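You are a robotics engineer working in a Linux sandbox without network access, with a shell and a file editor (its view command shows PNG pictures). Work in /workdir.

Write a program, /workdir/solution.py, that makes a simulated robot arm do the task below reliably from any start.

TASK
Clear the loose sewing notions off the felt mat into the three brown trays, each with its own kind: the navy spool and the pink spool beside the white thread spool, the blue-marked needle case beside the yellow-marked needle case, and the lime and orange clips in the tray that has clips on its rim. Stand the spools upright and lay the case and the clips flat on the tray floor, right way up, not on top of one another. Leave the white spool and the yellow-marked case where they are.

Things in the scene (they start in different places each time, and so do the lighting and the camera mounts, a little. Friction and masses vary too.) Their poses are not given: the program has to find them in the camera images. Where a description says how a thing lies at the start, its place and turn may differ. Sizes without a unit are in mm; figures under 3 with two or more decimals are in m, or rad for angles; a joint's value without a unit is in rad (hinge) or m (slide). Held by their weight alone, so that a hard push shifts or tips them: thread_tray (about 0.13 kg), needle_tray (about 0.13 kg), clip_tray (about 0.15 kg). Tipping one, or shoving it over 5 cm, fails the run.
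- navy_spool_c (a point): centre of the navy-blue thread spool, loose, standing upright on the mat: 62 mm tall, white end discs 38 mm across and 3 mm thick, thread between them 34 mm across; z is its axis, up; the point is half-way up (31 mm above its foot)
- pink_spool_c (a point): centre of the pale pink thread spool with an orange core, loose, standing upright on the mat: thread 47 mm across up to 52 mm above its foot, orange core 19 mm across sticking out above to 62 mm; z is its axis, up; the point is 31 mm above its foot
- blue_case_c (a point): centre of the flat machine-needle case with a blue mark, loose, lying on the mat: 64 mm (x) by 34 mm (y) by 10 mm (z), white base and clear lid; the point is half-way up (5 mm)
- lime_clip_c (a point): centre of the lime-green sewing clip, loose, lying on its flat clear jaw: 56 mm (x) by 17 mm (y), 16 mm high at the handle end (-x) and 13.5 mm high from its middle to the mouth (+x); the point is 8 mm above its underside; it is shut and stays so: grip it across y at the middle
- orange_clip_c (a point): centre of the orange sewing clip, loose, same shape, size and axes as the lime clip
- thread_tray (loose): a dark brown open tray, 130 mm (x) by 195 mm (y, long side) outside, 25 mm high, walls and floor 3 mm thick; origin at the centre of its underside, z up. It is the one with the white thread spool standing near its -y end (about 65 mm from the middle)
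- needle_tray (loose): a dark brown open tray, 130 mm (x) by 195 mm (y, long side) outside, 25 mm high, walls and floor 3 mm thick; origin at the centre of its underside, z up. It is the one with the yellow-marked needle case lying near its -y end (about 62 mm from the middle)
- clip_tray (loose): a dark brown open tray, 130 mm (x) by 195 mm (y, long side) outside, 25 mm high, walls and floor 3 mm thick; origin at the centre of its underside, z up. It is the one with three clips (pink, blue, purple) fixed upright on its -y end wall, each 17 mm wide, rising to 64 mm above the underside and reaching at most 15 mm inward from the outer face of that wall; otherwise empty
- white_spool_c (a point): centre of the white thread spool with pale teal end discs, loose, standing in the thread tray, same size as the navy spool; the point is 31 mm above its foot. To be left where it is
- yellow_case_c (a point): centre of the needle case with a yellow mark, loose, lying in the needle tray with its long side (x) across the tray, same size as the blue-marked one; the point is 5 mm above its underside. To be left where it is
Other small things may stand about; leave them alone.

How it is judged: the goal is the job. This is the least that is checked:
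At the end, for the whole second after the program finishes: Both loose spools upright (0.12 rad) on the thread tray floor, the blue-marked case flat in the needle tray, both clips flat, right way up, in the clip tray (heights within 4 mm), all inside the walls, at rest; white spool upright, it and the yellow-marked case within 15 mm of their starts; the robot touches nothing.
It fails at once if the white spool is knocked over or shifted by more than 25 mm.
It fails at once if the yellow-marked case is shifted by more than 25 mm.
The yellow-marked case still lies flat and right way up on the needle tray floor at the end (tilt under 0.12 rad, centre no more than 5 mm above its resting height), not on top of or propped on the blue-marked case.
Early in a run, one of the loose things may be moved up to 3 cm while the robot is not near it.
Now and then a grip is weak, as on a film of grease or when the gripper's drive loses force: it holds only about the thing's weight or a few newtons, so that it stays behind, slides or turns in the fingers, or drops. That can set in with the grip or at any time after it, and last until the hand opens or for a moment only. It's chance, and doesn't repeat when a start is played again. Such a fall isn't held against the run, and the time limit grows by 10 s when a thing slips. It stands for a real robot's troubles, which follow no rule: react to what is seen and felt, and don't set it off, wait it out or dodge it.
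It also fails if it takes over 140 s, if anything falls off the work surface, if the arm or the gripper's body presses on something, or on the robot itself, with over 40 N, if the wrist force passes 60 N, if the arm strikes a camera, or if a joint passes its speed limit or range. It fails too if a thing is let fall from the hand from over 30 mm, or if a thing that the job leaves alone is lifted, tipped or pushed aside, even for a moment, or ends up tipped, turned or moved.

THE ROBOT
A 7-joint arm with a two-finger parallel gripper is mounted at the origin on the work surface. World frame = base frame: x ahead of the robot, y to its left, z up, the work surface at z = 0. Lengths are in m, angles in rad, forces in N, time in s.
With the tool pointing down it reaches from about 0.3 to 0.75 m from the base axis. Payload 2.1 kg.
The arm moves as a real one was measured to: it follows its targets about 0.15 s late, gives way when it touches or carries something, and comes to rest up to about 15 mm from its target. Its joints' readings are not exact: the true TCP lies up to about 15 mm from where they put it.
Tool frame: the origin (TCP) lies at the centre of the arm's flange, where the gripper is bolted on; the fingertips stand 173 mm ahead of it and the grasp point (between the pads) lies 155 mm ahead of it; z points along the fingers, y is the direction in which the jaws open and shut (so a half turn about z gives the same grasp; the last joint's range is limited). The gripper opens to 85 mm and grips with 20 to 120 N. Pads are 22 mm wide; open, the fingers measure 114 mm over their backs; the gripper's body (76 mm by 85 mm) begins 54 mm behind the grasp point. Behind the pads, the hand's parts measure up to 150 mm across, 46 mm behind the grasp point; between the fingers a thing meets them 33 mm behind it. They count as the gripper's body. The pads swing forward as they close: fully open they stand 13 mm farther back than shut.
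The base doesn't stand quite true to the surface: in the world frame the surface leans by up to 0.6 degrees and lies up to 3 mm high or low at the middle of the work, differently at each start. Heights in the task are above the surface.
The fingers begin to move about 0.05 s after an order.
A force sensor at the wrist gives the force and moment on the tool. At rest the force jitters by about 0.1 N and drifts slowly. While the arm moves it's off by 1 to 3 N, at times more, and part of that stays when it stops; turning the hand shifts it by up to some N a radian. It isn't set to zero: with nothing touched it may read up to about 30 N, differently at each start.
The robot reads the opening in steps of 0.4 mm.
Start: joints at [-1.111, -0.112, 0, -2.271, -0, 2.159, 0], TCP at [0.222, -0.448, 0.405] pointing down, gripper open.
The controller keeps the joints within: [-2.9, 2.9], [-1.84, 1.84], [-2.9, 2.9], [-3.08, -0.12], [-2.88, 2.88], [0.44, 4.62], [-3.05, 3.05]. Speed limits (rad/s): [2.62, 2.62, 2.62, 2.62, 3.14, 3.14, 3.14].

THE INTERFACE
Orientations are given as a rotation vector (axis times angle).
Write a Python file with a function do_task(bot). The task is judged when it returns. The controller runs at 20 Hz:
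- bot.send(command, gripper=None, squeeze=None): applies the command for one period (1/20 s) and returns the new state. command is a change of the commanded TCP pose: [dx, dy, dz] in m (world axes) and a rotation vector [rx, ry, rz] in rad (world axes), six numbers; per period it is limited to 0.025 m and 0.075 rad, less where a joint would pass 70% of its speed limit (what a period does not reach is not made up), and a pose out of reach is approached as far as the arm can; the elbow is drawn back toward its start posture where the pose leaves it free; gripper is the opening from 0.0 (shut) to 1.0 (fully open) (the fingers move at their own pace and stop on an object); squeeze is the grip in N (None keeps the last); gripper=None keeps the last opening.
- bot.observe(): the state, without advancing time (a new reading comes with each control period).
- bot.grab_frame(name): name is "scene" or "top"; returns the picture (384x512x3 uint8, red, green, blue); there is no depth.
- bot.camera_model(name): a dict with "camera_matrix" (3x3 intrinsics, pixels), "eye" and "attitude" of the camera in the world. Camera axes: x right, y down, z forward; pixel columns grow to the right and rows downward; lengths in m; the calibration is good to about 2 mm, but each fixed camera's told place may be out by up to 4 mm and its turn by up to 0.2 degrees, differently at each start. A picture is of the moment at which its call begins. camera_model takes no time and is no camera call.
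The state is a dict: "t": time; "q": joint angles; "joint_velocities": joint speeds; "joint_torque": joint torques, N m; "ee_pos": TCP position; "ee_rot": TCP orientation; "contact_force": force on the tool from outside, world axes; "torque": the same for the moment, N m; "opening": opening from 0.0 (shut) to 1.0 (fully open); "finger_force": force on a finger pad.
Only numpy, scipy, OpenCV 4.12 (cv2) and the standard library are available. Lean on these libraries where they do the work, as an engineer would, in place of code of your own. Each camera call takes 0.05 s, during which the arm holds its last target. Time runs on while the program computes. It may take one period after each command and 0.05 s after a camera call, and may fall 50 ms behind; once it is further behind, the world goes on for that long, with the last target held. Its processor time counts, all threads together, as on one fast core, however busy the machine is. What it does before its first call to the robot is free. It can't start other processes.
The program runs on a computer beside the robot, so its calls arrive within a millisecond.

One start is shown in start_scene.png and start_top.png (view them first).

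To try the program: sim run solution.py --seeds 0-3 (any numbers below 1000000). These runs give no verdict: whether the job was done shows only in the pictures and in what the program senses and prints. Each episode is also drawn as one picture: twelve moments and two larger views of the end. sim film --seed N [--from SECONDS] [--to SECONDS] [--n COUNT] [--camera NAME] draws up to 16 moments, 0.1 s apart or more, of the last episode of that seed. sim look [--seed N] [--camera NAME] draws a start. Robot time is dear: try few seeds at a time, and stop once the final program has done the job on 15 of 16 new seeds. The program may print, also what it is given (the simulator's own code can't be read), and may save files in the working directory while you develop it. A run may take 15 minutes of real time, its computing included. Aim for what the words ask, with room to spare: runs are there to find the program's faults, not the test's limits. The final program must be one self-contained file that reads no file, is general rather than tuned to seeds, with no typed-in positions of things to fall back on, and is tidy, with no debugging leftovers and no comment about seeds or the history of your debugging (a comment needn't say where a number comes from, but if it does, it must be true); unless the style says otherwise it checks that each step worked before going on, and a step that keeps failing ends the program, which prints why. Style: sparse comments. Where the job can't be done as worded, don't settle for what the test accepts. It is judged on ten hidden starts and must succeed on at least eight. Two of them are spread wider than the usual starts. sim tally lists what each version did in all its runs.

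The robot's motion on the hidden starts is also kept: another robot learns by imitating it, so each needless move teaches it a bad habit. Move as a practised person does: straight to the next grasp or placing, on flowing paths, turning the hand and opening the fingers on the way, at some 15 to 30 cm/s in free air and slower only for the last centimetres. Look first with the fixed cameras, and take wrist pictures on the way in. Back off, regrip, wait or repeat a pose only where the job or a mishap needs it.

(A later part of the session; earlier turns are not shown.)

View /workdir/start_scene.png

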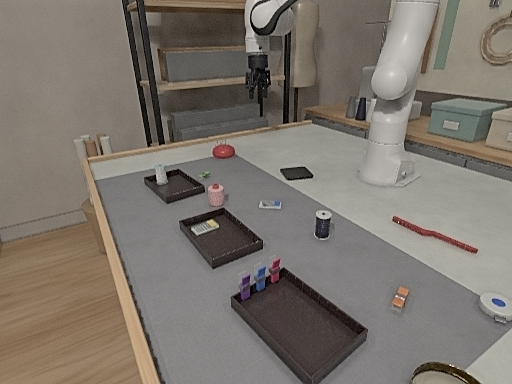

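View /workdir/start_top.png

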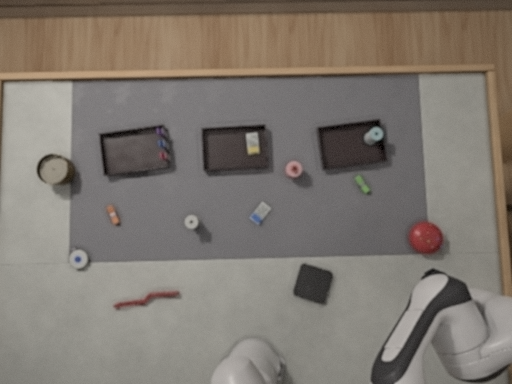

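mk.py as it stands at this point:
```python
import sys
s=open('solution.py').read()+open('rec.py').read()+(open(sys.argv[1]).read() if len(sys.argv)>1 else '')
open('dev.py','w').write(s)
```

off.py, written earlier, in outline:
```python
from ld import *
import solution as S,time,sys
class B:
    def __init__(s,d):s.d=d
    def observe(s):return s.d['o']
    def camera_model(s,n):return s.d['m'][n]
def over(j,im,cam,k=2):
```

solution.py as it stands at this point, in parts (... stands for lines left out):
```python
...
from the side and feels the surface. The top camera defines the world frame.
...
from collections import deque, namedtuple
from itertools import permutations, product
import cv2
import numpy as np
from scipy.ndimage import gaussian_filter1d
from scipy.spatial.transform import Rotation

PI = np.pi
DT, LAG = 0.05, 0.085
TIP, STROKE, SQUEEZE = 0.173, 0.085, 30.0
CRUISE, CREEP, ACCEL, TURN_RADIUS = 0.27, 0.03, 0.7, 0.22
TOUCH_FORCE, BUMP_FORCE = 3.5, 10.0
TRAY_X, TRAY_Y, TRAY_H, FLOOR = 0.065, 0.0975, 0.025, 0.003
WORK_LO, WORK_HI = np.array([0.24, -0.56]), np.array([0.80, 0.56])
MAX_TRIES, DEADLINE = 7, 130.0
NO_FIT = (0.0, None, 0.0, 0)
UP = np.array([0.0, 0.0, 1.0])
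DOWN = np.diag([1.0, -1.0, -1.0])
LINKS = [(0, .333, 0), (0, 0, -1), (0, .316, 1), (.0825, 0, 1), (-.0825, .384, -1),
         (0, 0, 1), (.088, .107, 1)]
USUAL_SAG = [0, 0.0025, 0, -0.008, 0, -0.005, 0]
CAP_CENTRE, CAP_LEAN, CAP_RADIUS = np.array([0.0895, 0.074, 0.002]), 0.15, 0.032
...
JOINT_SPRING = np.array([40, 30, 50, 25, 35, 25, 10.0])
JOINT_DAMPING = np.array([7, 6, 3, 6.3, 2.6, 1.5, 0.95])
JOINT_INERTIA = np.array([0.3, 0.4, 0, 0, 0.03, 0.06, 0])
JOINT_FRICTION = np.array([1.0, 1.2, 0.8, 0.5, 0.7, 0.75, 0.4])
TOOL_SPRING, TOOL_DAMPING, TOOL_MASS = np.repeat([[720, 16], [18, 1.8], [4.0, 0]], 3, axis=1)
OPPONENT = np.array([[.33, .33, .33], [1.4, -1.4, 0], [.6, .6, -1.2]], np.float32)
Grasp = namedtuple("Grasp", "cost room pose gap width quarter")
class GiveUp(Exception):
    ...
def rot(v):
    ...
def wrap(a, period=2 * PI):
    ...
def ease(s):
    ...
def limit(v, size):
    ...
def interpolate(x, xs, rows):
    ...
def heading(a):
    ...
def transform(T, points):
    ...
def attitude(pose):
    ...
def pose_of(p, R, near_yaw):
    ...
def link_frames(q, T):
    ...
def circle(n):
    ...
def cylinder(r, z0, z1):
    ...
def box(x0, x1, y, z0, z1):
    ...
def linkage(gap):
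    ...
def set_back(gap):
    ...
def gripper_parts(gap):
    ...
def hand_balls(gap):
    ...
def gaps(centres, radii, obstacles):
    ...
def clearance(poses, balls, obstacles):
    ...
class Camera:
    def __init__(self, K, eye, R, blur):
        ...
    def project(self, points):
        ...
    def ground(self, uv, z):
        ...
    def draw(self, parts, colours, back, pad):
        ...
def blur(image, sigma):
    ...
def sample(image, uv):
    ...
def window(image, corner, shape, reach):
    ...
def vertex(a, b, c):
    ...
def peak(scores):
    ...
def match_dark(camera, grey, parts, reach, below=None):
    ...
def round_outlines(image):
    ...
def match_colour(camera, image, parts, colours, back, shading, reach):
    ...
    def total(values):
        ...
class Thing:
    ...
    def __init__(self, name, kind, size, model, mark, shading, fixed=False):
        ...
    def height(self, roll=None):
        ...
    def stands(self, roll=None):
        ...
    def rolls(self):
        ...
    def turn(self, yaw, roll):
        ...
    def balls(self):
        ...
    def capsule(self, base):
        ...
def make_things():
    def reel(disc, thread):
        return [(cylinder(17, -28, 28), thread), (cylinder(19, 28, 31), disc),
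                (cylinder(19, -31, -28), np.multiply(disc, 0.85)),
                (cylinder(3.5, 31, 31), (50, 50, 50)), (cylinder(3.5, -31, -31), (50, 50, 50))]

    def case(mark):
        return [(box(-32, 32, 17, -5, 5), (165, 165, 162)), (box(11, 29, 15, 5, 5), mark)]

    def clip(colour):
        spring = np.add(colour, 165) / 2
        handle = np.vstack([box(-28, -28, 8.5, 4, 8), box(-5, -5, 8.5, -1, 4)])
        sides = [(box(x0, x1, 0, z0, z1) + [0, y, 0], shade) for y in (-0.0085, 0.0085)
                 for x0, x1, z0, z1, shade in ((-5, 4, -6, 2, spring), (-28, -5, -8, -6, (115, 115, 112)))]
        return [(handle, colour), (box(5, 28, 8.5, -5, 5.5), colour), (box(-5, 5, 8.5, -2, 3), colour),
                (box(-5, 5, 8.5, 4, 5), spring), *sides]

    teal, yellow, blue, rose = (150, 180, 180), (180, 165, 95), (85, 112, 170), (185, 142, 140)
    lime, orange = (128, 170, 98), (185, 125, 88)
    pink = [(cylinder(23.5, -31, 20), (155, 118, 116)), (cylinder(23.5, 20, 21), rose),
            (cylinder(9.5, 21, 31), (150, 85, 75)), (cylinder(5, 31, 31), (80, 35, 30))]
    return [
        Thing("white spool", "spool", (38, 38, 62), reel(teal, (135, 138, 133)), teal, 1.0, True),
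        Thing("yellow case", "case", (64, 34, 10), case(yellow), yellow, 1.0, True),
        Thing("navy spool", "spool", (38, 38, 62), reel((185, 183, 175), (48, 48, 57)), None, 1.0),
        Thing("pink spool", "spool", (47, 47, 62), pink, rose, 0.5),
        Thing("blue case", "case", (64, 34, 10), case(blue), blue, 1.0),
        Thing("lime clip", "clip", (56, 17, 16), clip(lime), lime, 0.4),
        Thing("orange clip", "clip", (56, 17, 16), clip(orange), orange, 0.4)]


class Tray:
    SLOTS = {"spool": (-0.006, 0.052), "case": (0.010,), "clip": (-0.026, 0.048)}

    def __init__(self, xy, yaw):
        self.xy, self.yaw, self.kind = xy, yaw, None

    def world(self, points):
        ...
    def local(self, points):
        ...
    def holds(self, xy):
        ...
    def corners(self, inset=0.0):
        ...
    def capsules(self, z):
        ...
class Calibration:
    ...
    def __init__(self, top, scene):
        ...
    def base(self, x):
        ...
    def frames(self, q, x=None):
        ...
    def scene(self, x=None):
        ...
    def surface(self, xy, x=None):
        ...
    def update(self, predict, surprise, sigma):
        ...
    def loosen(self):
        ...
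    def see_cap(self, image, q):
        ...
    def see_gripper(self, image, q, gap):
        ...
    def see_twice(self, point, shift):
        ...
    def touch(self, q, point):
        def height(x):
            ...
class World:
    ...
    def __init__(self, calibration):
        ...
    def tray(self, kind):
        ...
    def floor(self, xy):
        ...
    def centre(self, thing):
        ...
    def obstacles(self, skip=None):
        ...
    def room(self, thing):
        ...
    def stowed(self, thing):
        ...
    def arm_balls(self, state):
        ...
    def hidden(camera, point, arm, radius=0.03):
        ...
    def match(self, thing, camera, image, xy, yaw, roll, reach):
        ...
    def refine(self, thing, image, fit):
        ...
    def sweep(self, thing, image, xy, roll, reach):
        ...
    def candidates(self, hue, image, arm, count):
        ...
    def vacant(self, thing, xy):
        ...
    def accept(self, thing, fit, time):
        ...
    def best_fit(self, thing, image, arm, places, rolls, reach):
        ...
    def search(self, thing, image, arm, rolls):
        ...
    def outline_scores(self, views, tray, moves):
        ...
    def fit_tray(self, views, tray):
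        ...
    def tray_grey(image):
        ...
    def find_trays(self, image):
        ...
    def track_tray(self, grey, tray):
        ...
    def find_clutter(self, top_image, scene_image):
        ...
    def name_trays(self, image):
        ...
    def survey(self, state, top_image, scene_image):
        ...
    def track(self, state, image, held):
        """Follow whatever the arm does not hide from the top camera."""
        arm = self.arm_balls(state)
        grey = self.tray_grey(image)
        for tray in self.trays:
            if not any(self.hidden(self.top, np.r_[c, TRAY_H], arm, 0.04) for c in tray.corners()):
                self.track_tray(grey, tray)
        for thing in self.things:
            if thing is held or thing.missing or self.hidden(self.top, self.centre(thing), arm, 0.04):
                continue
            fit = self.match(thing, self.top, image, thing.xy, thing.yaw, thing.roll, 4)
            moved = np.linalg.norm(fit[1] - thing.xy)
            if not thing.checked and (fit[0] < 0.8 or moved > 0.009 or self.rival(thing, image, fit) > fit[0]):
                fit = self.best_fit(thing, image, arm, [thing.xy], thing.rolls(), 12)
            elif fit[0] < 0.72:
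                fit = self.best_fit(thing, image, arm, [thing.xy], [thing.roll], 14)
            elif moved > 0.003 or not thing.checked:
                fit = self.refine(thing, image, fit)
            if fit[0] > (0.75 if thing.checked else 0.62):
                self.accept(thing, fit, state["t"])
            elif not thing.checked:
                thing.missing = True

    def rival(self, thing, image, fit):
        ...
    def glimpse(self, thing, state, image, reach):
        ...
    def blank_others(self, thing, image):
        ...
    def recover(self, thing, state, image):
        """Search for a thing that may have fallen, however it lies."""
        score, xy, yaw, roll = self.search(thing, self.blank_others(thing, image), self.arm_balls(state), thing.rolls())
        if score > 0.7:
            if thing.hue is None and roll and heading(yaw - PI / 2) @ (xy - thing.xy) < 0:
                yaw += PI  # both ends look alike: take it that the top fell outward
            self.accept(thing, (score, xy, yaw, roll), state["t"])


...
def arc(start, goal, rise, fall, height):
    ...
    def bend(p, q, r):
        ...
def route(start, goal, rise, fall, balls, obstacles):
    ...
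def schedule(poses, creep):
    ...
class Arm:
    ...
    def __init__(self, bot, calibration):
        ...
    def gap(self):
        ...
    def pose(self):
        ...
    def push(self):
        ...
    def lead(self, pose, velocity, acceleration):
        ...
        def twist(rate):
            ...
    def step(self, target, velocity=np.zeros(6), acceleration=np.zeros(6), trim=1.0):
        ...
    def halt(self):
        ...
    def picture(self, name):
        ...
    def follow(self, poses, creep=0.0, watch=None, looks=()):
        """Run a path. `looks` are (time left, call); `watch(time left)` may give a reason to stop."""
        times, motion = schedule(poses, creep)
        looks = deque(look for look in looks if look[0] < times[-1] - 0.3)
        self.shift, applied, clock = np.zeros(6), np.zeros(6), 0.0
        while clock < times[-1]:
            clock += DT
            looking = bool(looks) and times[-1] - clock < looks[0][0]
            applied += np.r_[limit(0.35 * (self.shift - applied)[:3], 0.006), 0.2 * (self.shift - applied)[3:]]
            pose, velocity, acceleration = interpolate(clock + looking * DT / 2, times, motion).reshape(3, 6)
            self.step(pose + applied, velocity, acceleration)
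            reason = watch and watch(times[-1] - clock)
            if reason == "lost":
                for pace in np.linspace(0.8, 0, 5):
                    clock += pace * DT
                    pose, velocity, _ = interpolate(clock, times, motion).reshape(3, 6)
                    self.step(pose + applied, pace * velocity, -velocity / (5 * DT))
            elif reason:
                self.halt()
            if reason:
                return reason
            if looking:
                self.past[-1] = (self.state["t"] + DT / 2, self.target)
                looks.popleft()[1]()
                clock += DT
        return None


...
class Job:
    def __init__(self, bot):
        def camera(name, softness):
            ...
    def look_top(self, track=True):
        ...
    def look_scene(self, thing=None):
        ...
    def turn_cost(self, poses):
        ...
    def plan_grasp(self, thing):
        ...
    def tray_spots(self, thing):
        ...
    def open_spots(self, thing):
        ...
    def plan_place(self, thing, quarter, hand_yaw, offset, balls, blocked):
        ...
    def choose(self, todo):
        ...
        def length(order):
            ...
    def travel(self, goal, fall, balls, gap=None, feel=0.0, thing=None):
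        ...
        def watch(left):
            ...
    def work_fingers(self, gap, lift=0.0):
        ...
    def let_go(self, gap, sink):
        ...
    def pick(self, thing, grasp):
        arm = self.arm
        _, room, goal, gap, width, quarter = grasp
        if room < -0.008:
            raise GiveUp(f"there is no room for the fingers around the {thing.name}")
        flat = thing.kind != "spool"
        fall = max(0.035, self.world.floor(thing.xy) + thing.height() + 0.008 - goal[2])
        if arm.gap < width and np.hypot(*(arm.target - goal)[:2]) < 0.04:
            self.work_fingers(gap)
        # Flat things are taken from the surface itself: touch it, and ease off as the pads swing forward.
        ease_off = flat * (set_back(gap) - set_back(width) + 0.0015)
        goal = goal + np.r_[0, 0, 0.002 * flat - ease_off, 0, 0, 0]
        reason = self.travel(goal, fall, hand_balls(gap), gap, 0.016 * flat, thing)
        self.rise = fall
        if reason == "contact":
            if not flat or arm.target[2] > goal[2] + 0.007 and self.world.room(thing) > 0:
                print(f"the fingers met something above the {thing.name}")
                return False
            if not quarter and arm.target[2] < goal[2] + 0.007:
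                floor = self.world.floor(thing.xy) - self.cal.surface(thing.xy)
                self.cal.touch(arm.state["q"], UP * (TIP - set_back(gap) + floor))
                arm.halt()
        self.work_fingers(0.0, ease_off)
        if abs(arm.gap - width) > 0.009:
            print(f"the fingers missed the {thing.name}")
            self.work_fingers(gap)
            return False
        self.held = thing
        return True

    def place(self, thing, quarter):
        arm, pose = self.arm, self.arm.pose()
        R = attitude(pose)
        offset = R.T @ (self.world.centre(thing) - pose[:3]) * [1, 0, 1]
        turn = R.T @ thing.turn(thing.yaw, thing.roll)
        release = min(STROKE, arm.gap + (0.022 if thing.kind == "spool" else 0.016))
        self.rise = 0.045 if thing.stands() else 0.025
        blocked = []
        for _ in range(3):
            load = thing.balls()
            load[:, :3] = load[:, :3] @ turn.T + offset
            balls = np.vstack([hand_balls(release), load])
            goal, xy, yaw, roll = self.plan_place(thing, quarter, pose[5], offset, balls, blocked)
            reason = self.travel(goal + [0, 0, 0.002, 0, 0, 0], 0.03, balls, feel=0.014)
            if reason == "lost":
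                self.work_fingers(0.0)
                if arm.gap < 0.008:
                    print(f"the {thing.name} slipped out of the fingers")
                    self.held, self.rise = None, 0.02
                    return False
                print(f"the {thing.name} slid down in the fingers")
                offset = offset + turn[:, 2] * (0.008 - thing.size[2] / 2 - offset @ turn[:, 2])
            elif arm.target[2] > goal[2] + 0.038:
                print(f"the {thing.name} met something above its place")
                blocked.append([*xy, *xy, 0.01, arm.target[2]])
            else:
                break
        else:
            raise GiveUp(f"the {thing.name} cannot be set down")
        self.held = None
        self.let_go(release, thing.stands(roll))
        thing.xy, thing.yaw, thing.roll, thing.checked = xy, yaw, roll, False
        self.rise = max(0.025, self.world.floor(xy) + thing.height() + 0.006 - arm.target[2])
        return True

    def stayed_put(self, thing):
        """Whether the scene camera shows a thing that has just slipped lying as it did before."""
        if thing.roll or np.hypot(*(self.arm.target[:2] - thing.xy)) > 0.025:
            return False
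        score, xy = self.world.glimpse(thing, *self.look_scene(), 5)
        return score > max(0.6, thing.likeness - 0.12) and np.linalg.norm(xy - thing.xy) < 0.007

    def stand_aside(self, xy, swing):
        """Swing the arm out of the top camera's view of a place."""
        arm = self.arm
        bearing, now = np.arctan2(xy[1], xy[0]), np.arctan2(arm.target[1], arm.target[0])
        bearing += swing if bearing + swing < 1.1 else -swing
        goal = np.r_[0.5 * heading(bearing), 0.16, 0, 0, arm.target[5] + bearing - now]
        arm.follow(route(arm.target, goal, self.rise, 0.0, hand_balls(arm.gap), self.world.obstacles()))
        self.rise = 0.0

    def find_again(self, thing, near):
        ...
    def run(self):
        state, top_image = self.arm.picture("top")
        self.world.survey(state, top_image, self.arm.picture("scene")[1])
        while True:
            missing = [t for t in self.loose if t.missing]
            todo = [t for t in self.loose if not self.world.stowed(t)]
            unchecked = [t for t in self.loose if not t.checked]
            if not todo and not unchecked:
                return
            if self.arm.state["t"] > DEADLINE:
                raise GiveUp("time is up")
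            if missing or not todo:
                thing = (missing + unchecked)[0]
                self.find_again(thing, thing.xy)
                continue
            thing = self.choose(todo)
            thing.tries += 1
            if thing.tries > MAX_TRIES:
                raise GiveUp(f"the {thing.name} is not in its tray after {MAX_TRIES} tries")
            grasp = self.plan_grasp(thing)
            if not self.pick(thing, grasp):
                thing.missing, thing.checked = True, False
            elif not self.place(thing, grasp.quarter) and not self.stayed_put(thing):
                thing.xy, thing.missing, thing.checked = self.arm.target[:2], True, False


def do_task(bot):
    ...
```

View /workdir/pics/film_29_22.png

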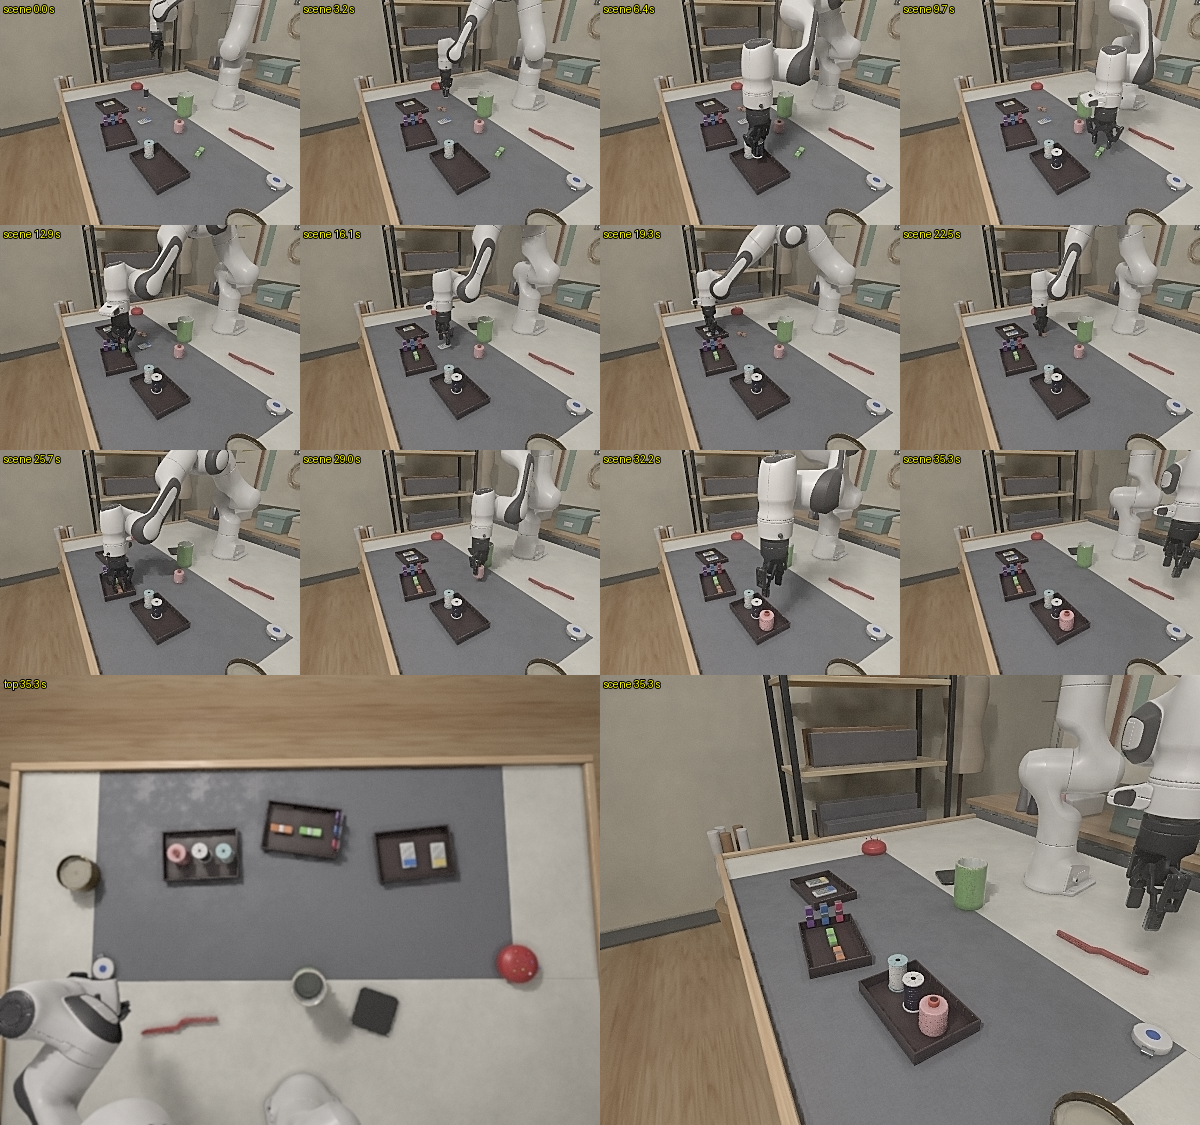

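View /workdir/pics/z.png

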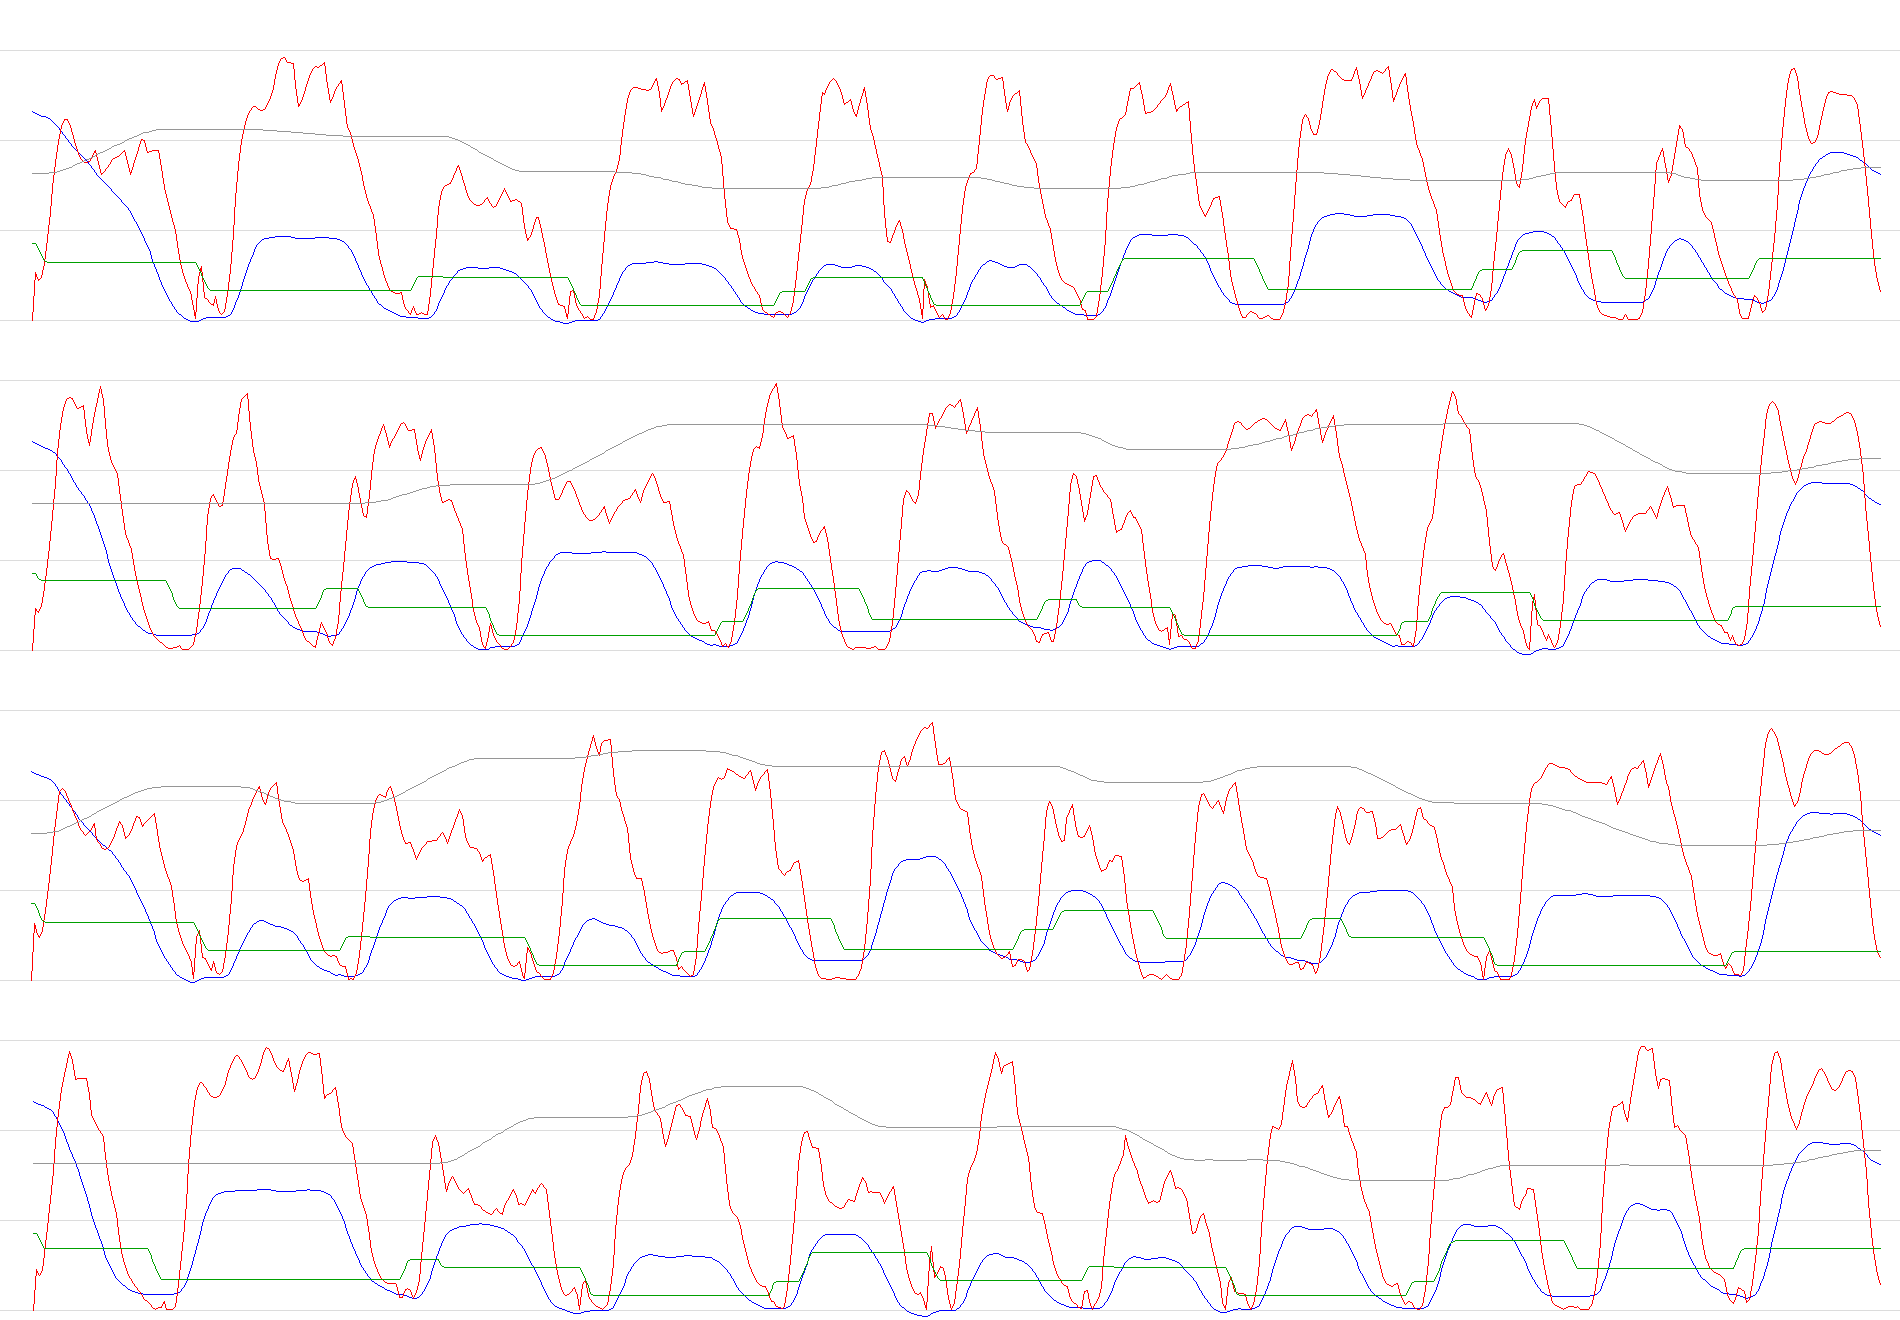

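```bash
cd /workdir; cat > p.py <<'E'
exec(open('p1.py').read())
rep("""            if reason == "lost":
                for pace in np.linspace(0.8, 0, 5):""","""            if reason == "contact":
                self.halt()
            elif reason:
                for pace in np.linspace(0.8, 0, 5):""")
rep("""            elif reason:
                self.halt()
            if reason:""","""            if reason:""")
a=s.index("    def stand_aside");b=s.index("    def run(")
s=s[:a]+'''    def stand_aside(self, thing, swing):
        """Swing the arm out of the top camera's view of a thing, no farther than it takes to see it."""
        arm = self.arm
        bearing, now = np.arctan2(thing.xy[1], thing.xy[0]), np.arctan2(arm.target[1], arm.target[0])
        bearing += swing if bearing + swing < 1.2 else -swing
        goal = np.r_[0.46 * heading(bearing), 0.10, 0, 0, arm.target[5] + bearing - now]
        balls, obstacles = hand_balls(arm.gap), self.world.obstacles()
        goal[2] += 0.08 * (clearance([goal], balls, obstacles)[0] < 0.025)
        looks = [] if thing.missing else [(left, self.look_top) for left in (1.1, 0.7)]
        arm.follow(route(arm.target, goal, self.rise, 0.0, balls, obstacles), 0.0,
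                   lambda left: thing.checked and "seen", looks)
        self.rise = 0.0

    def find_again(self, thing):
        for swing in (0.5, 0.9, -0.7):
            self.stand_aside(thing, swing)
            if not thing.checked:
                state, image = self.look_top()
                if thing.missing:
                    self.world.recover(thing, state, image)
            if thing.checked:
                return
        raise GiveUp(f"the {thing.name} cannot be found")

'''+s[b:]
rep("""                thing = (missing + unchecked)[0]
                self.find_again(thing, thing.xy)
""","""                self.find_again((missing + unchecked)[0])
""")
open('solution.py','w').write(s)
E
python3 p.py; cat > h_flip.py <<'E'

def hook(r):
    N={'lime clip':1,'orange clip':2};pk=Job.pick;pg=Job.plan_grasp;pl=Job.place;acc=World.accept;st={'lock':None}
    def pg2(s,t):
        import sys
        if sys._getframe(1).f_code.co_name=='run' and N.get(t.name,0)>0:
            print('   SABOTAGE',t.name,'real roll',t.roll);N[t.name]-=1;t.roll=1;st['lock']=t;g=pg(s,t);print('   q',g.quarter,g.room);return g
        g=pg(s,t)
        if sys._getframe(1).f_code.co_name=='run':print('   grasp q',g.quarter,'room %.3f'%g.room)
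        return g
    def pl2(s,t,q):
        v=pl(s,t,q);st['lock']=None;return v
    def pk2(s,t,g):
        v=pk(s,t,g)
        if not v: st['lock']=None
        return v
    Job.plan_grasp=pg2;Job.place=pl2;Job.pick=pk2
    World.accept=lambda s,t,f,tt:None if t is st['lock'] else acc(s,t,f,tt)
E
python3 mk.py h_flip.py; sim run dev.py --seeds 24-25 | grep -v "travel contact\|travel None"
```

```text
seed 24: ran (67.55 s, 0.85 s of it while the program computed)
  peaks (forces smoothed over 0.04 s; joint_speed as a share of its limit): {'wrist_N': 14.24, 'joint_speed': 0.67}
  printed:
       SABOTAGE lime clip real roll 0
       q 1 0.01869826881044994
    3.8 pick lime clip True roll 1 gap 52.7 err [1.3 0.5] z 1.1
    8.4 place lime clip True
       SABOTAGE orange clip real roll 0
       q 1 0.06260363647692196
    10.8 pick orange clip True roll 1 gap 53.1 err [3.2 3.4] z 5.9
       11.8 saw navy spool score 0.92 roll 0 moved [23.5 -2.4] turned 0.00
    13.9 place orange clip True
       grasp q 0 room 0.148
       15.1 saw lime clip score 0.81 roll 1 moved [-0.2  7.3] turned -0.01
       15.1 saw orange clip score 0.86 roll 3 moved [-1.8  3.3] turned 0.01
    17.0 pick blue case True roll 0 gap 32.8 err [3.6 0.5] z -0.1
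    20.5 place blue case True
       grasp q 1 room 0.011
       22.3 saw yellow case score 0.94 roll 0 moved [-1.1 -4.2] turned -0.02
    24.1 pick lime clip True roll 1 gap 52.4 err [3.1 3.3] z 4.9
       25.9 saw blue case score 0.92 roll 0 moved [-3.1  0.1] turned -0.02
    28.0 place lime clip True
       SABOTAGE orange clip real roll 3
       q 0 0.008363862551260266
    31.0 pick orange clip True roll 1 gap 12.5 err [ 1.1 -1.9] z 1.2
    33.1 place orange clip True
       grasp q 1 room 0.025
       34.4 saw lime clip score 0.90 roll 0 moved [ 0.7 -6.9] turned -0.02
    36.9 pick orange clip True roll 1 gap 54.2 err [1.1 3.2] z 2.1
    39.7 place orange clip True
       grasp q 0 room 0.024
    42.7 pick navy spool True roll 0 gap 33.5 err [1.3 0.1] z 18.0
       43.4 saw orange clip score 0.93 roll 2 moved [-5.  -3.6] turned 0.02
    45.9 place navy spool True
       grasp q 0 room 0.015
    48.7 pick pink spool True roll 0 gap 46.0 err [ 0.2 -0.3] z 17.2
       49.4 saw navy spool score 0.95 roll 0 moved [-1.1  0.3] turned 0.00
    51.1 place pink spool True
       grasp q -1 room 0.006
       52.4 saw pink spool score 0.93 roll 0 moved [-1.4  0.7] turned 0.00
    54.7 pick orange clip True roll 2 gap 54.2 err [ 1.9 -1. ] z 5.8
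    57.6 place orange clip True
       grasp q -1 room 0.027
       58.2 saw lime clip score 0.89 roll 0 moved [-4.3 -2.2] turned -0.01
    60.6 pick orange clip True roll 3 gap 54.5 err [ 4.  -5.5] z 5.1
    64.5 place orange clip True
       65.8 saw orange clip score 0.92 roll 0 moved [-6.5  1.3] turned -0.04
    all five notions are in their trays
seed 25: ran (58.32 s, 0.67 s of it while the program computed)
  peaks (forces smoothed over 0.04 s; joint_speed as a share of its limit): {'wrist_N': 19.61, 'joint_speed': 0.61}
  printed:
       grasp q 0 room 0.050
    4.8 pick blue case True roll 0 gap 32.8 err [ 2.8 -0.5] z 0.3
    7.3 place blue case True
       grasp q 0 room 0.043
    10.0 pick navy spool True roll 0 gap 33.5 err [0.2 0. ] z 18.9
       12.3 saw blue case score 0.94 roll 0 moved [0.7 1.1] turned -0.01
    14.1 place navy spool True
       grasp q 0 room 0.067
    17.0 pick pink spool True roll 0 gap 46.0 err [0.9 0.5] z 17.1
       17.6 saw navy spool score 0.95 roll 0 moved [-0.7  2. ] turned 0.00
    19.8 place pink spool True
       SABOTAGE lime clip real roll 0
       q 1 0.03674747399360847
    23.6 pick lime clip True roll 1 gap 52.4 err [ 2.2 -2.4] z 3.1
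       26.0 saw pink spool score 0.80 roll 0 moved [-0.   4.2] turned 0.00
    28.2 place lime clip True
       SABOTAGE orange clip real roll 0
       q 1 0.00671543084084447
       29.4 saw lime clip score 0.69 roll 1 moved [ 0.5 -4.8] turned -0.05
    31.3 pick orange clip True roll 1 gap 52.0 err [ 0.1 -0.4] z 5.7
    34.4 place orange clip True
       grasp q 1 room 0.010
    37.5 pick lime clip True roll 1 gap 53.1 err [ 4.1 -3.7] z 3.6
    41.4 place lime clip True
       42.8 saw lime clip score 0.80 roll 0 moved [ 0.2 -3. ] turned -0.01
       42.8 saw orange clip score 0.78 roll 1 moved [10.9 -1.4] turned 0.04
       SABOTAGE orange clip real roll 1
       q 0 0.012272206727048408
    46.6 pick orange clip True roll 1 gap 12.5 err [3.9 0.6] z 0.3
    48.7 place orange clip True
       grasp q 1 room 0.019
       50.5 saw lime clip score 0.79 roll 0 moved [0.2 8.3] turned -0.02
    52.3 pick orange clip True roll 1 gap 52.4 err [2.2 4.8] z 5.5
    55.2 place orange clip True
       56.6 saw orange clip score 0.85 roll 0 moved [ 6.6 -1.7] turned -0.04
    all five notions are in their trays
seed 24 drawn, picture: /workdir/pics/film_31_24.png
seed 25 drawn, picture: /workdir/pics/film_31_25.png
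2 run
```

View /workdir/pics/film_31_24.png

View /workdir/pics/film_31_25.png

```bash
cd /workdir; sim tally | tail -3
```

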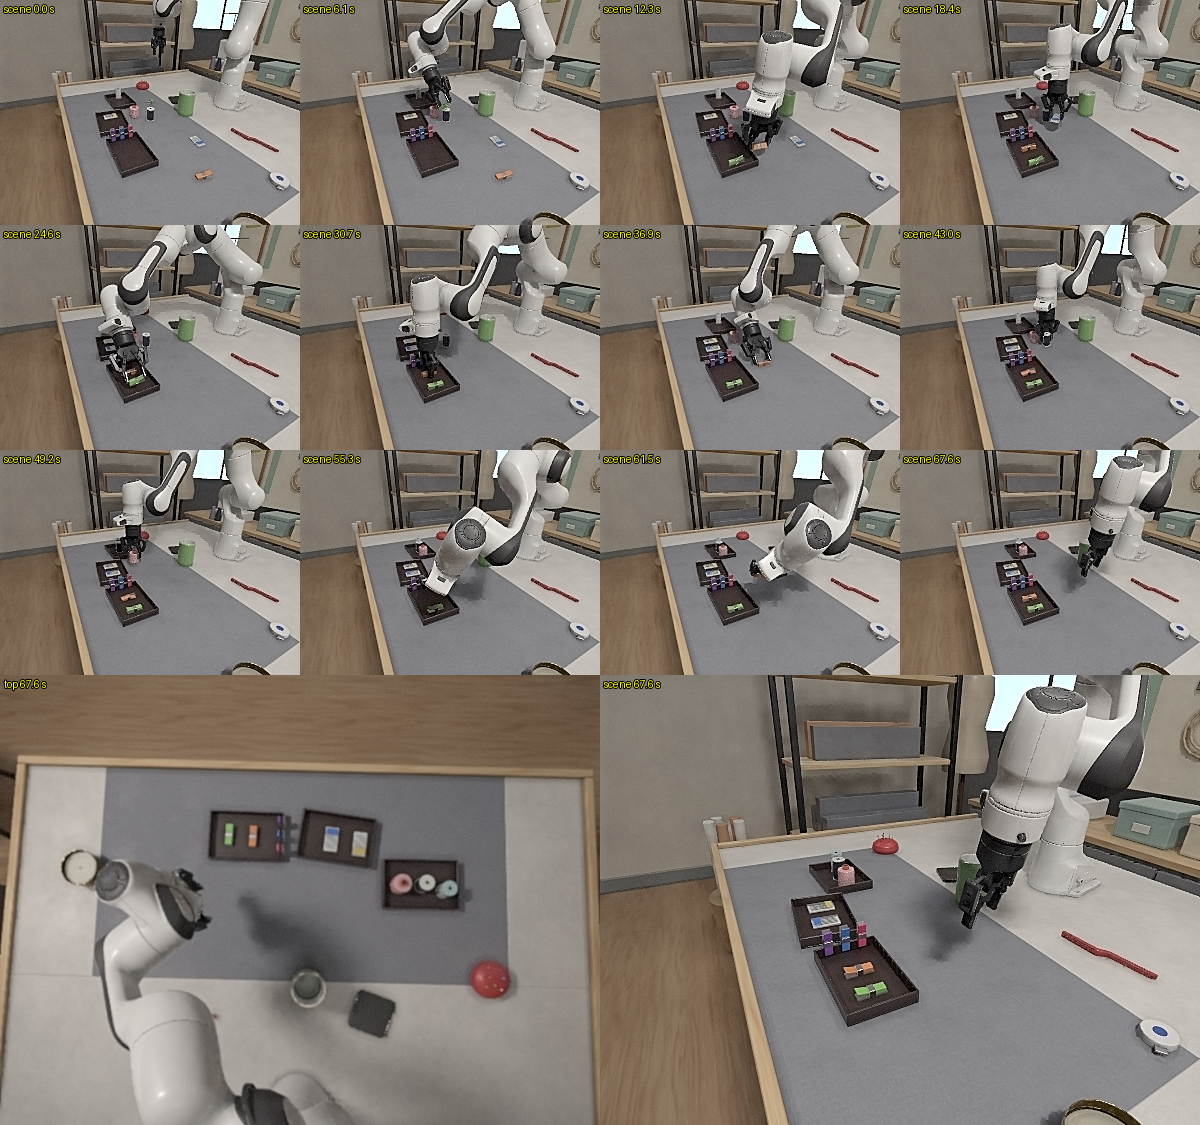

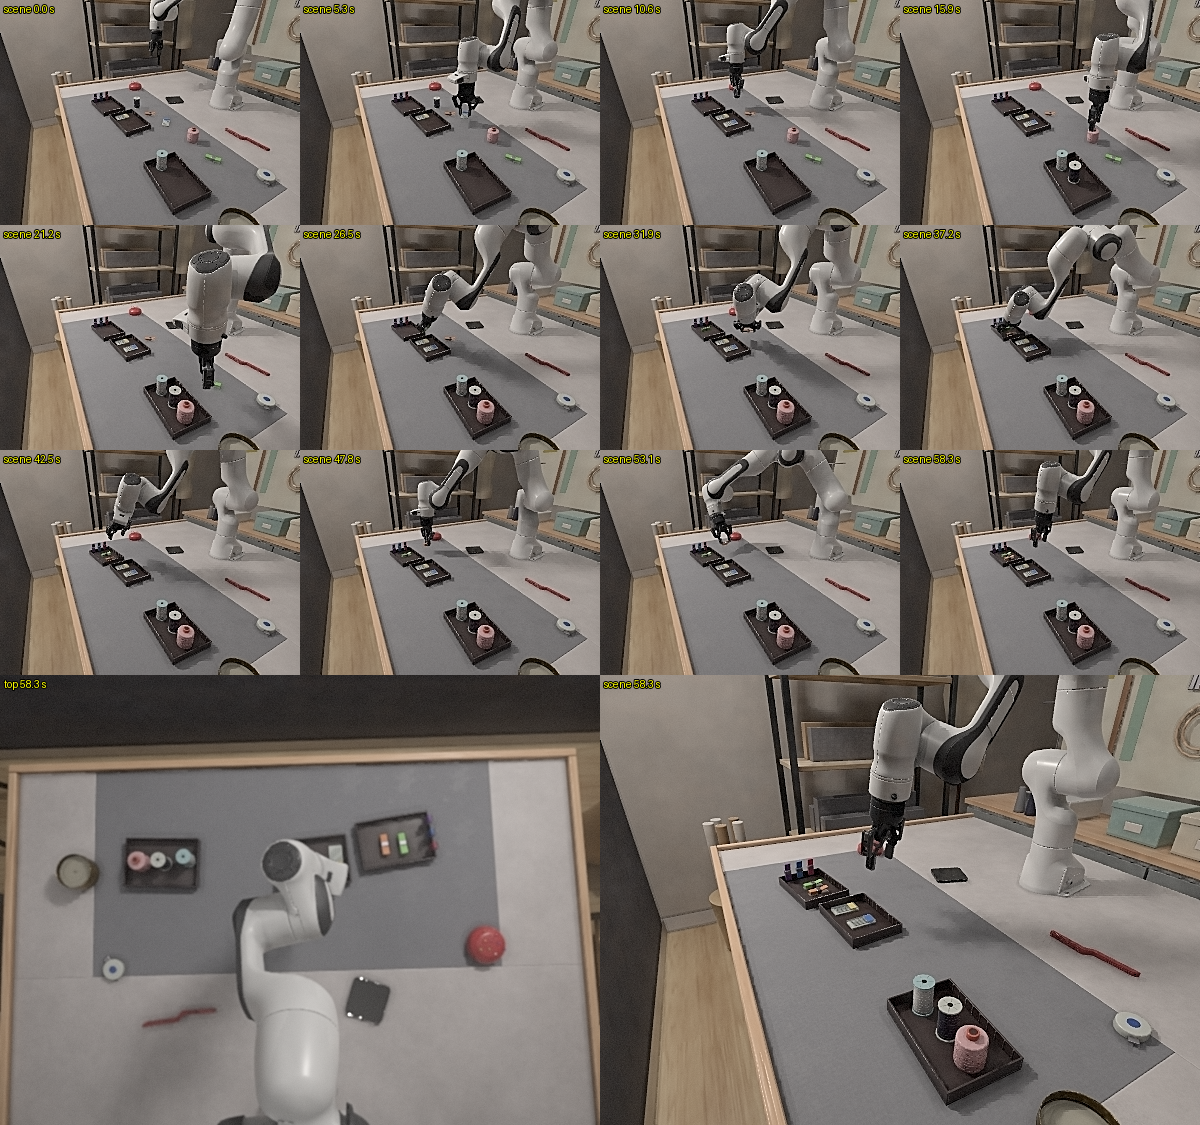

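```text
version 8, dev.py: 4 runs, on seeds 20-23; peak wrist force 20 N, highest fall 0 mm, largest shift of a thing to be left alone 2 mm
version 9, dev.py: 2 runs, on seeds 24-25; peak wrist force 20 N, highest fall 0 mm, largest shift of a thing to be left alone 4 mm
The program as it stands hasn't run.
```

```bash
cd /workdir; cat > a15.py <<'E'
from off import *
np.set_printoptions(precision=1,suppress=True,linewidth=220)
for f in sorted(glob.glob('d/r_*'))[-int(sys.argv[1]):]:
    d=pickle.load(open(f,'rb'));L=d['log'];t=np.array([l[0]['t'] for l in L]);P=np.array([S.pose_of(l[0]['ee_pos'],S.rot(l[0]['ee_rot']),l[1][5]) for l in L]);F=np.array([l[0]['contact_force'] for l in L])
    for k,e in enumerate(d['ev']):
        if e[1]=='travel' and e[3]:
            i=np.argmin(abs(t-e[0]));nm=[x for x in d['ev'][k:] if x[1]=='place'][0][2]
            print(nm[:6],e[2],'dxy',np.hypot(*(P[i-2:i+8,:2]-P[i-2,:2]).T)*1e3,'Fz',F[i-2:i+8,2]-F[i-5,2],'Fxy %.1f'%np.hypot(*(F[i-2:i+8,:2]-F[i-5,:2]).T).max())
E
python3 a15.py 6 | head -36
```

```text
blue c contact dxy [0.  0.8 1.2 1.5 1.4 1.4 1.3 1.2 1.1 1.3] Fz [ 1.2  1.   4.6  4.7  5.1  0.2 -0.   0.  -0.2 -0. ] Fxy 1.6
orange contact dxy [0.  0.3 0.5 0.6 0.4 0.8 1.  1.1 1.1 0.8] Fz [ 1.6  3.4  8.  11.4 15.4  1.1  0.8  0.5  0.5  0.2] Fxy 7.3
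lime c contact dxy [0.  0.  0.3 1.3 1.5 1.2 1.2 1.2 1.2 1.3] Fz [-0.1 -0.4 25.9  0.7 -0.  -0.2 -0.1 -0.3 -0.3 -0.7] Fxy 10.1
navy s contact dxy [0.  0.7 1.  1.1 1.1 1.2 1.6 1.8 1.7 1.3] Fz [ 0.4  1.   5.5  7.6  1.1  1.   0.4  0.6 -0.   0.6] Fxy 1.6
pink s contact dxy [0.  0.1 0.1 0.1 0.1 0.2 0.3 0.4 0.5 0.2] Fz [ 1.7  3.1  4.9  6.9  1.   0.6  0.6  0.2 -0.   0.1] Fxy 1.9
pink s contact dxy [0.  0.4 0.7 0.8 0.7 0.6 0.7 0.9 0.9 0.9] Fz [0.8 2.8 6.5 8.3 1.1 0.9 1.3 1.1 0.3 1. ] Fxy 1.3
lime c contact dxy [0.  0.2 0.6 1.6 1.6 1.6 1.7 1.5 1.5 1.6] Fz [ 0.7  0.2  8.9  0.9  0.2  0.8  0.3  2.2  2.  -0.5] Fxy 1.1
navy s contact dxy [0.  0.4 0.7 0.8 0.8 0.5 0.4 0.3 0.5 0.2] Fz [0.3 0.5 8.4 6.7 1.2 0.9 1.3 0.9 0.1 0.6] Fxy 2.5
orange contact dxy [0.  0.2 0.7 1.4 1.5 1.8 1.6 1.4 1.2 1.2] Fz [ 0.2  0.1  8.   0.9 11.9  0.6 -0.1 -0.  -0.  -0.3] Fxy 4.1
blue c contact dxy [0.  0.1 0.5 1.4 1.4 1.3 1.4 1.3 1.  0.8] Fz [ 0.3  0.6  7.2  2.1  0.6 -0.1  0.7  0.2  0.4 -0.2] Fxy 1.4
blue c contact dxy [0.  0.1 0.3 1.1 1.1 0.8 0.8 0.8 0.9 1. ] Fz [ 0.   0.1 21.8  1.3  0.2 -0.6  0.9  0.   0.1 -0.6] Fxy 7.4
lime c contact dxy [0.  0.1 0.4 1.4 1.5 1.2 1.2 1.3 1.4 1.4] Fz [-0.1 -0.1 29.2  1.1  0.1  0.1  0.6  0.2  0.5 -0.4] Fxy 8.8
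navy s contact dxy [0.  0.3 0.8 1.3 1.6 1.6 1.5 1.4 1.3 1.3] Fz [ 0.4  0.3 12.3  1.3  1.4  0.9  0.7  0.5  0.1  0.6] Fxy 3.4
pink s contact dxy [0.  0.2 0.5 1.  1.1 1.  0.8 0.6 0.4 0.7] Fz [ 0.8  0.5 13.1  7.2  1.6  1.3  1.4  0.8  0.6  1.1] Fxy 4.2
orange contact dxy [0.  0.3 0.8 1.4 1.4 2.  1.9 1.8 1.7 1.9] Fz [-0.1 -0.1  4.9  0.8  8.5  0.7 -0.2  0.2  1.5 -0.3] Fxy 1.7
navy s contact dxy [0.  0.2 0.4 1.  1.  0.9 1.  1.  0.6 0.5] Fz [-0.2  0.5 19.5  0.7  1.1  0.9  0.9  0.4  0.1  0.8] Fxy 6.5
lime c contact dxy [0.  0.2 0.5 1.2 1.4 1.3 1.4 1.5 1.6 1.6] Fz [ 0.4 -0.   7.9  0.8  0.7  0.4  0.8  0.   0.5 -0. ] Fxy 2.1
blue c contact dxy [0.  0.3 0.4 0.4 0.2 1.2 1.6 1.6 1.2 0.7] Fz [ 2.1  2.6  7.4  9.4  8.5  0.4  0.3  0.3  0.  -0.6] Fxy 2.8
orange contact dxy [0.  0.8 1.1 1.4 1.2 1.1 1.2 1.2 1.2 1.4] Fz [ 2.3  0.7 14.6 12.7 -0.1  0.4 -0.5 -0.3 -0.4 -1.1] Fxy 4.8
pink s contact dxy [0.  0.9 1.3 1.7 1.7 1.4 1.3 1.2 1.1 1.3] Fz [ 0.1  1.1 12.4  7.9  1.3  1.   1.   0.7 -0.   0.2] Fxy 3.4
blue c contact dxy [0.  0.2 0.8 1.6 1.4 1.  1.1 1.2 1.2 1.4] Fz [ 0.  -0.3  5.   0.8  0.3 -0.   0.5  0.4  0.3 -0.4] Fxy 1.4
navy s contact dxy [0.  0.7 1.2 1.4 1.2 1.  1.1 1.2 1.3 1.4] Fz [-0.1  0.9  6.4  4.9  0.4 -0.1  0.4 -0.1 -0.9  0.1] Fxy 1.5
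pink s contact dxy [0.  0.4 0.9 1.8 2.  1.7 1.4 1.1 0.9 1.1] Fz [-0.3 -0.4 12.4  0.8  1.1  0.6  1.1  0.5 -0.   0.4] Fxy 3.8
lime c contact dxy [0.  0.1 0.2 0.9 1.2 1.1 1.2 1.2 1.2 1.4] Fz [ 0.8  0.6  5.2  3.3  0.9  0.4  0.6  0.6  0.2 -0.1] Fxy 0.8
orange contact dxy [0.  0.1 0.3 1.2 2.4 1.8 1.2 0.6 0.2 0.3] Fz [-0.1 -0.1  5.1  7.4  1.   0.3  0.2 -0.1 -0.2 -1. ] Fxy 2.1
lime c contact dxy [0.  0.3 0.9 2.  2.4 2.3 2.1 2.  2.  2. ] Fz [-0.1  0.1  5.   1.1  0.6  0.3  0.9  0.4  0.5 -0.2] Fxy 1.3
orange contact dxy [0.  0.9 1.1 1.3 1.1 0.8 0.8 0.9 1.  1.1] Fz [1.9 0.9 5.1 5.1 7.8 1.2 1.1 0.8 0.9 1. ] Fxy 4.8
orange contact dxy [0.  0.1 0.8 1.7 1.9 1.6 1.6 1.7 1.7 1.8] Fz [ 0.2  0.3  3.8  3.7 -0.2 -0.9  0.3 -0.1 -0.3 -0.4] Fxy 0.9
lime c contact dxy [0.  0.2 0.1 0.8 0.9 0.5 0.4 0.5 0.6 0.8] Fz [ 0.3 -0.   5.4  2.3  0.1 -0.1 -0.4  0.3 -0.1 -0.7] Fxy 1.8
orange contact dxy [0.  0.1 0.3 1.1 1.8 1.6 1.5 1.4 1.2 1.2] Fz [-0.4 -0.   7.7  4.2  0.7  0.6  0.7  0.4  0.3  0. ] Fxy 2.3
blue c contact dxy [0.  1.  1.6 2.4 2.4 2.1 1.9 1.8 1.9 2.7] Fz [ 0.5  1.5  7.5  5.8  2.2  0.1  0.4  0.2 -0.7 -0.5] Fxy 1.5
lime c contact dxy [0.  0.7 1.6 2.4 2.5 2.4 2.5 2.7 2.8 3. ] Fz [ 0.4  0.3  4.6  1.4  0.5  0.1  0.8  0.1  0.2 -0.4] Fxy 1.1
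orange contact dxy [0.  0.2 0.2 0.4 0.3 0.7 0.7 0.7 0.5 0.4] Fz [0.4 0.4 8.  5.4 3.4 0.9 0.5 0.7 0.5 0.9] Fxy 2.1
orange contact dxy [0.  0.4 0.5 1.5 1.7 1.7 1.7 1.7 1.6 1.7] Fz [ 0.6  0.5  9.9  4.5  0.5 -0.7 -0.1  0.1 -0.  -0.1] Fxy 2.8
navy s contact dxy [0.  0.7 1.2 1.4 1.1 0.8 0.9 1.1 1.  1. ] Fz [-0.1  0.7 10.5  5.4 -0.  -0.5 -0.5 -0.5 -1.3 -0.8] Fxy 3.6
pink s contact dxy [0.  0.1 0.2 0.9 0.9 0.7 0.4 0.2 0.2 0.4] Fz [ 0.4  0.5 14.5  3.9  1.2  0.7  1.2  0.6  0.3  0.5] Fxy 4.5
```

```bash
cd /workdir; cat > p.py <<'E'
exec(open('p1.py').read())
rep("0.27, 0.03, 0.7, 0.22","0.27, 0.026, 0.7, 0.22")
rep('"spool": (-0.006, 0.052), "case": (0.010,)','"spool": (-0.001, 0.056), "case": (0.016,)')
rep("level","level") if False else None
rep("self.work_fingers(0.0, ease_off)","self.work_fingers(0.0, ease_off + 0.0015 * flat)")
rep("thing.xy)) > 0.025:","thing.xy)) > 0.06:")
a=s.index("            fit = self.match(thing, self.top, image, thing.xy, thing.yaw, thing.roll, 4)");b=s.index("    def rival")
s=s[:a]+'''            fit = near = self.match(thing, self.top, image, thing.xy, thing.yaw, thing.roll, 4)
            moved = np.linalg.norm(near[1] - thing.xy)
            if not thing.checked and (near[0] < 0.8 or moved > 0.009 or self.rival(thing, image, near) > near[0]):
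                fit = self.best_fit(thing, image, arm, [thing.xy], thing.rolls(), 12)
            elif near[0] < 0.72 or moved > 0.007:
                fit = self.best_fit(thing, image, arm, [thing.xy], [thing.roll], 14)
            elif moved > 0.003 or not thing.checked:
                fit = self.refine(thing, image, near)
            if thing.checked:
                enough = 0.75 if thing.fixed else np.clip(near[0] + 0.1, 0.6, 0.75)
            else:
                enough = 0.5 if moved < 0.007 and fit[3] == thing.roll else 0.62
            if fit[0] > enough:
                self.accept(thing, fit, state["t"])
            elif not thing.checked:
                thing.missing = True

'''+s[b:]
rep("        if score > 0.7:\n","        if score > (0.7 if thing.hue is None or thing.kind == \"case\" else 0.6):\n")
open('solution.py','w').write(s)
E
python3 p.py; python3 - <<'E'
from off import *
ims=[]
for d in D[:4]:
    j=S.Job(B(d));w=j.world;arm=w.arm_balls(d['o']);im=cv2.resize(d['top'][0],None,fx=2,fy=2)
    for x in np.arange(.24,.5,.01):
        for y in np.arange(-.56,0.1,.01):
            p=np.array([x,y,.02])
            if w.hidden(w.top,p,arm):cv2.circle(im,tuple(np.int32(w.top.project(p)*2)),2,(0,255,0),-1)
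    ims.append(im[300:,450:])
save('z',np.hstack(ims[:3]))
E
```

View /workdir/pics/z.png

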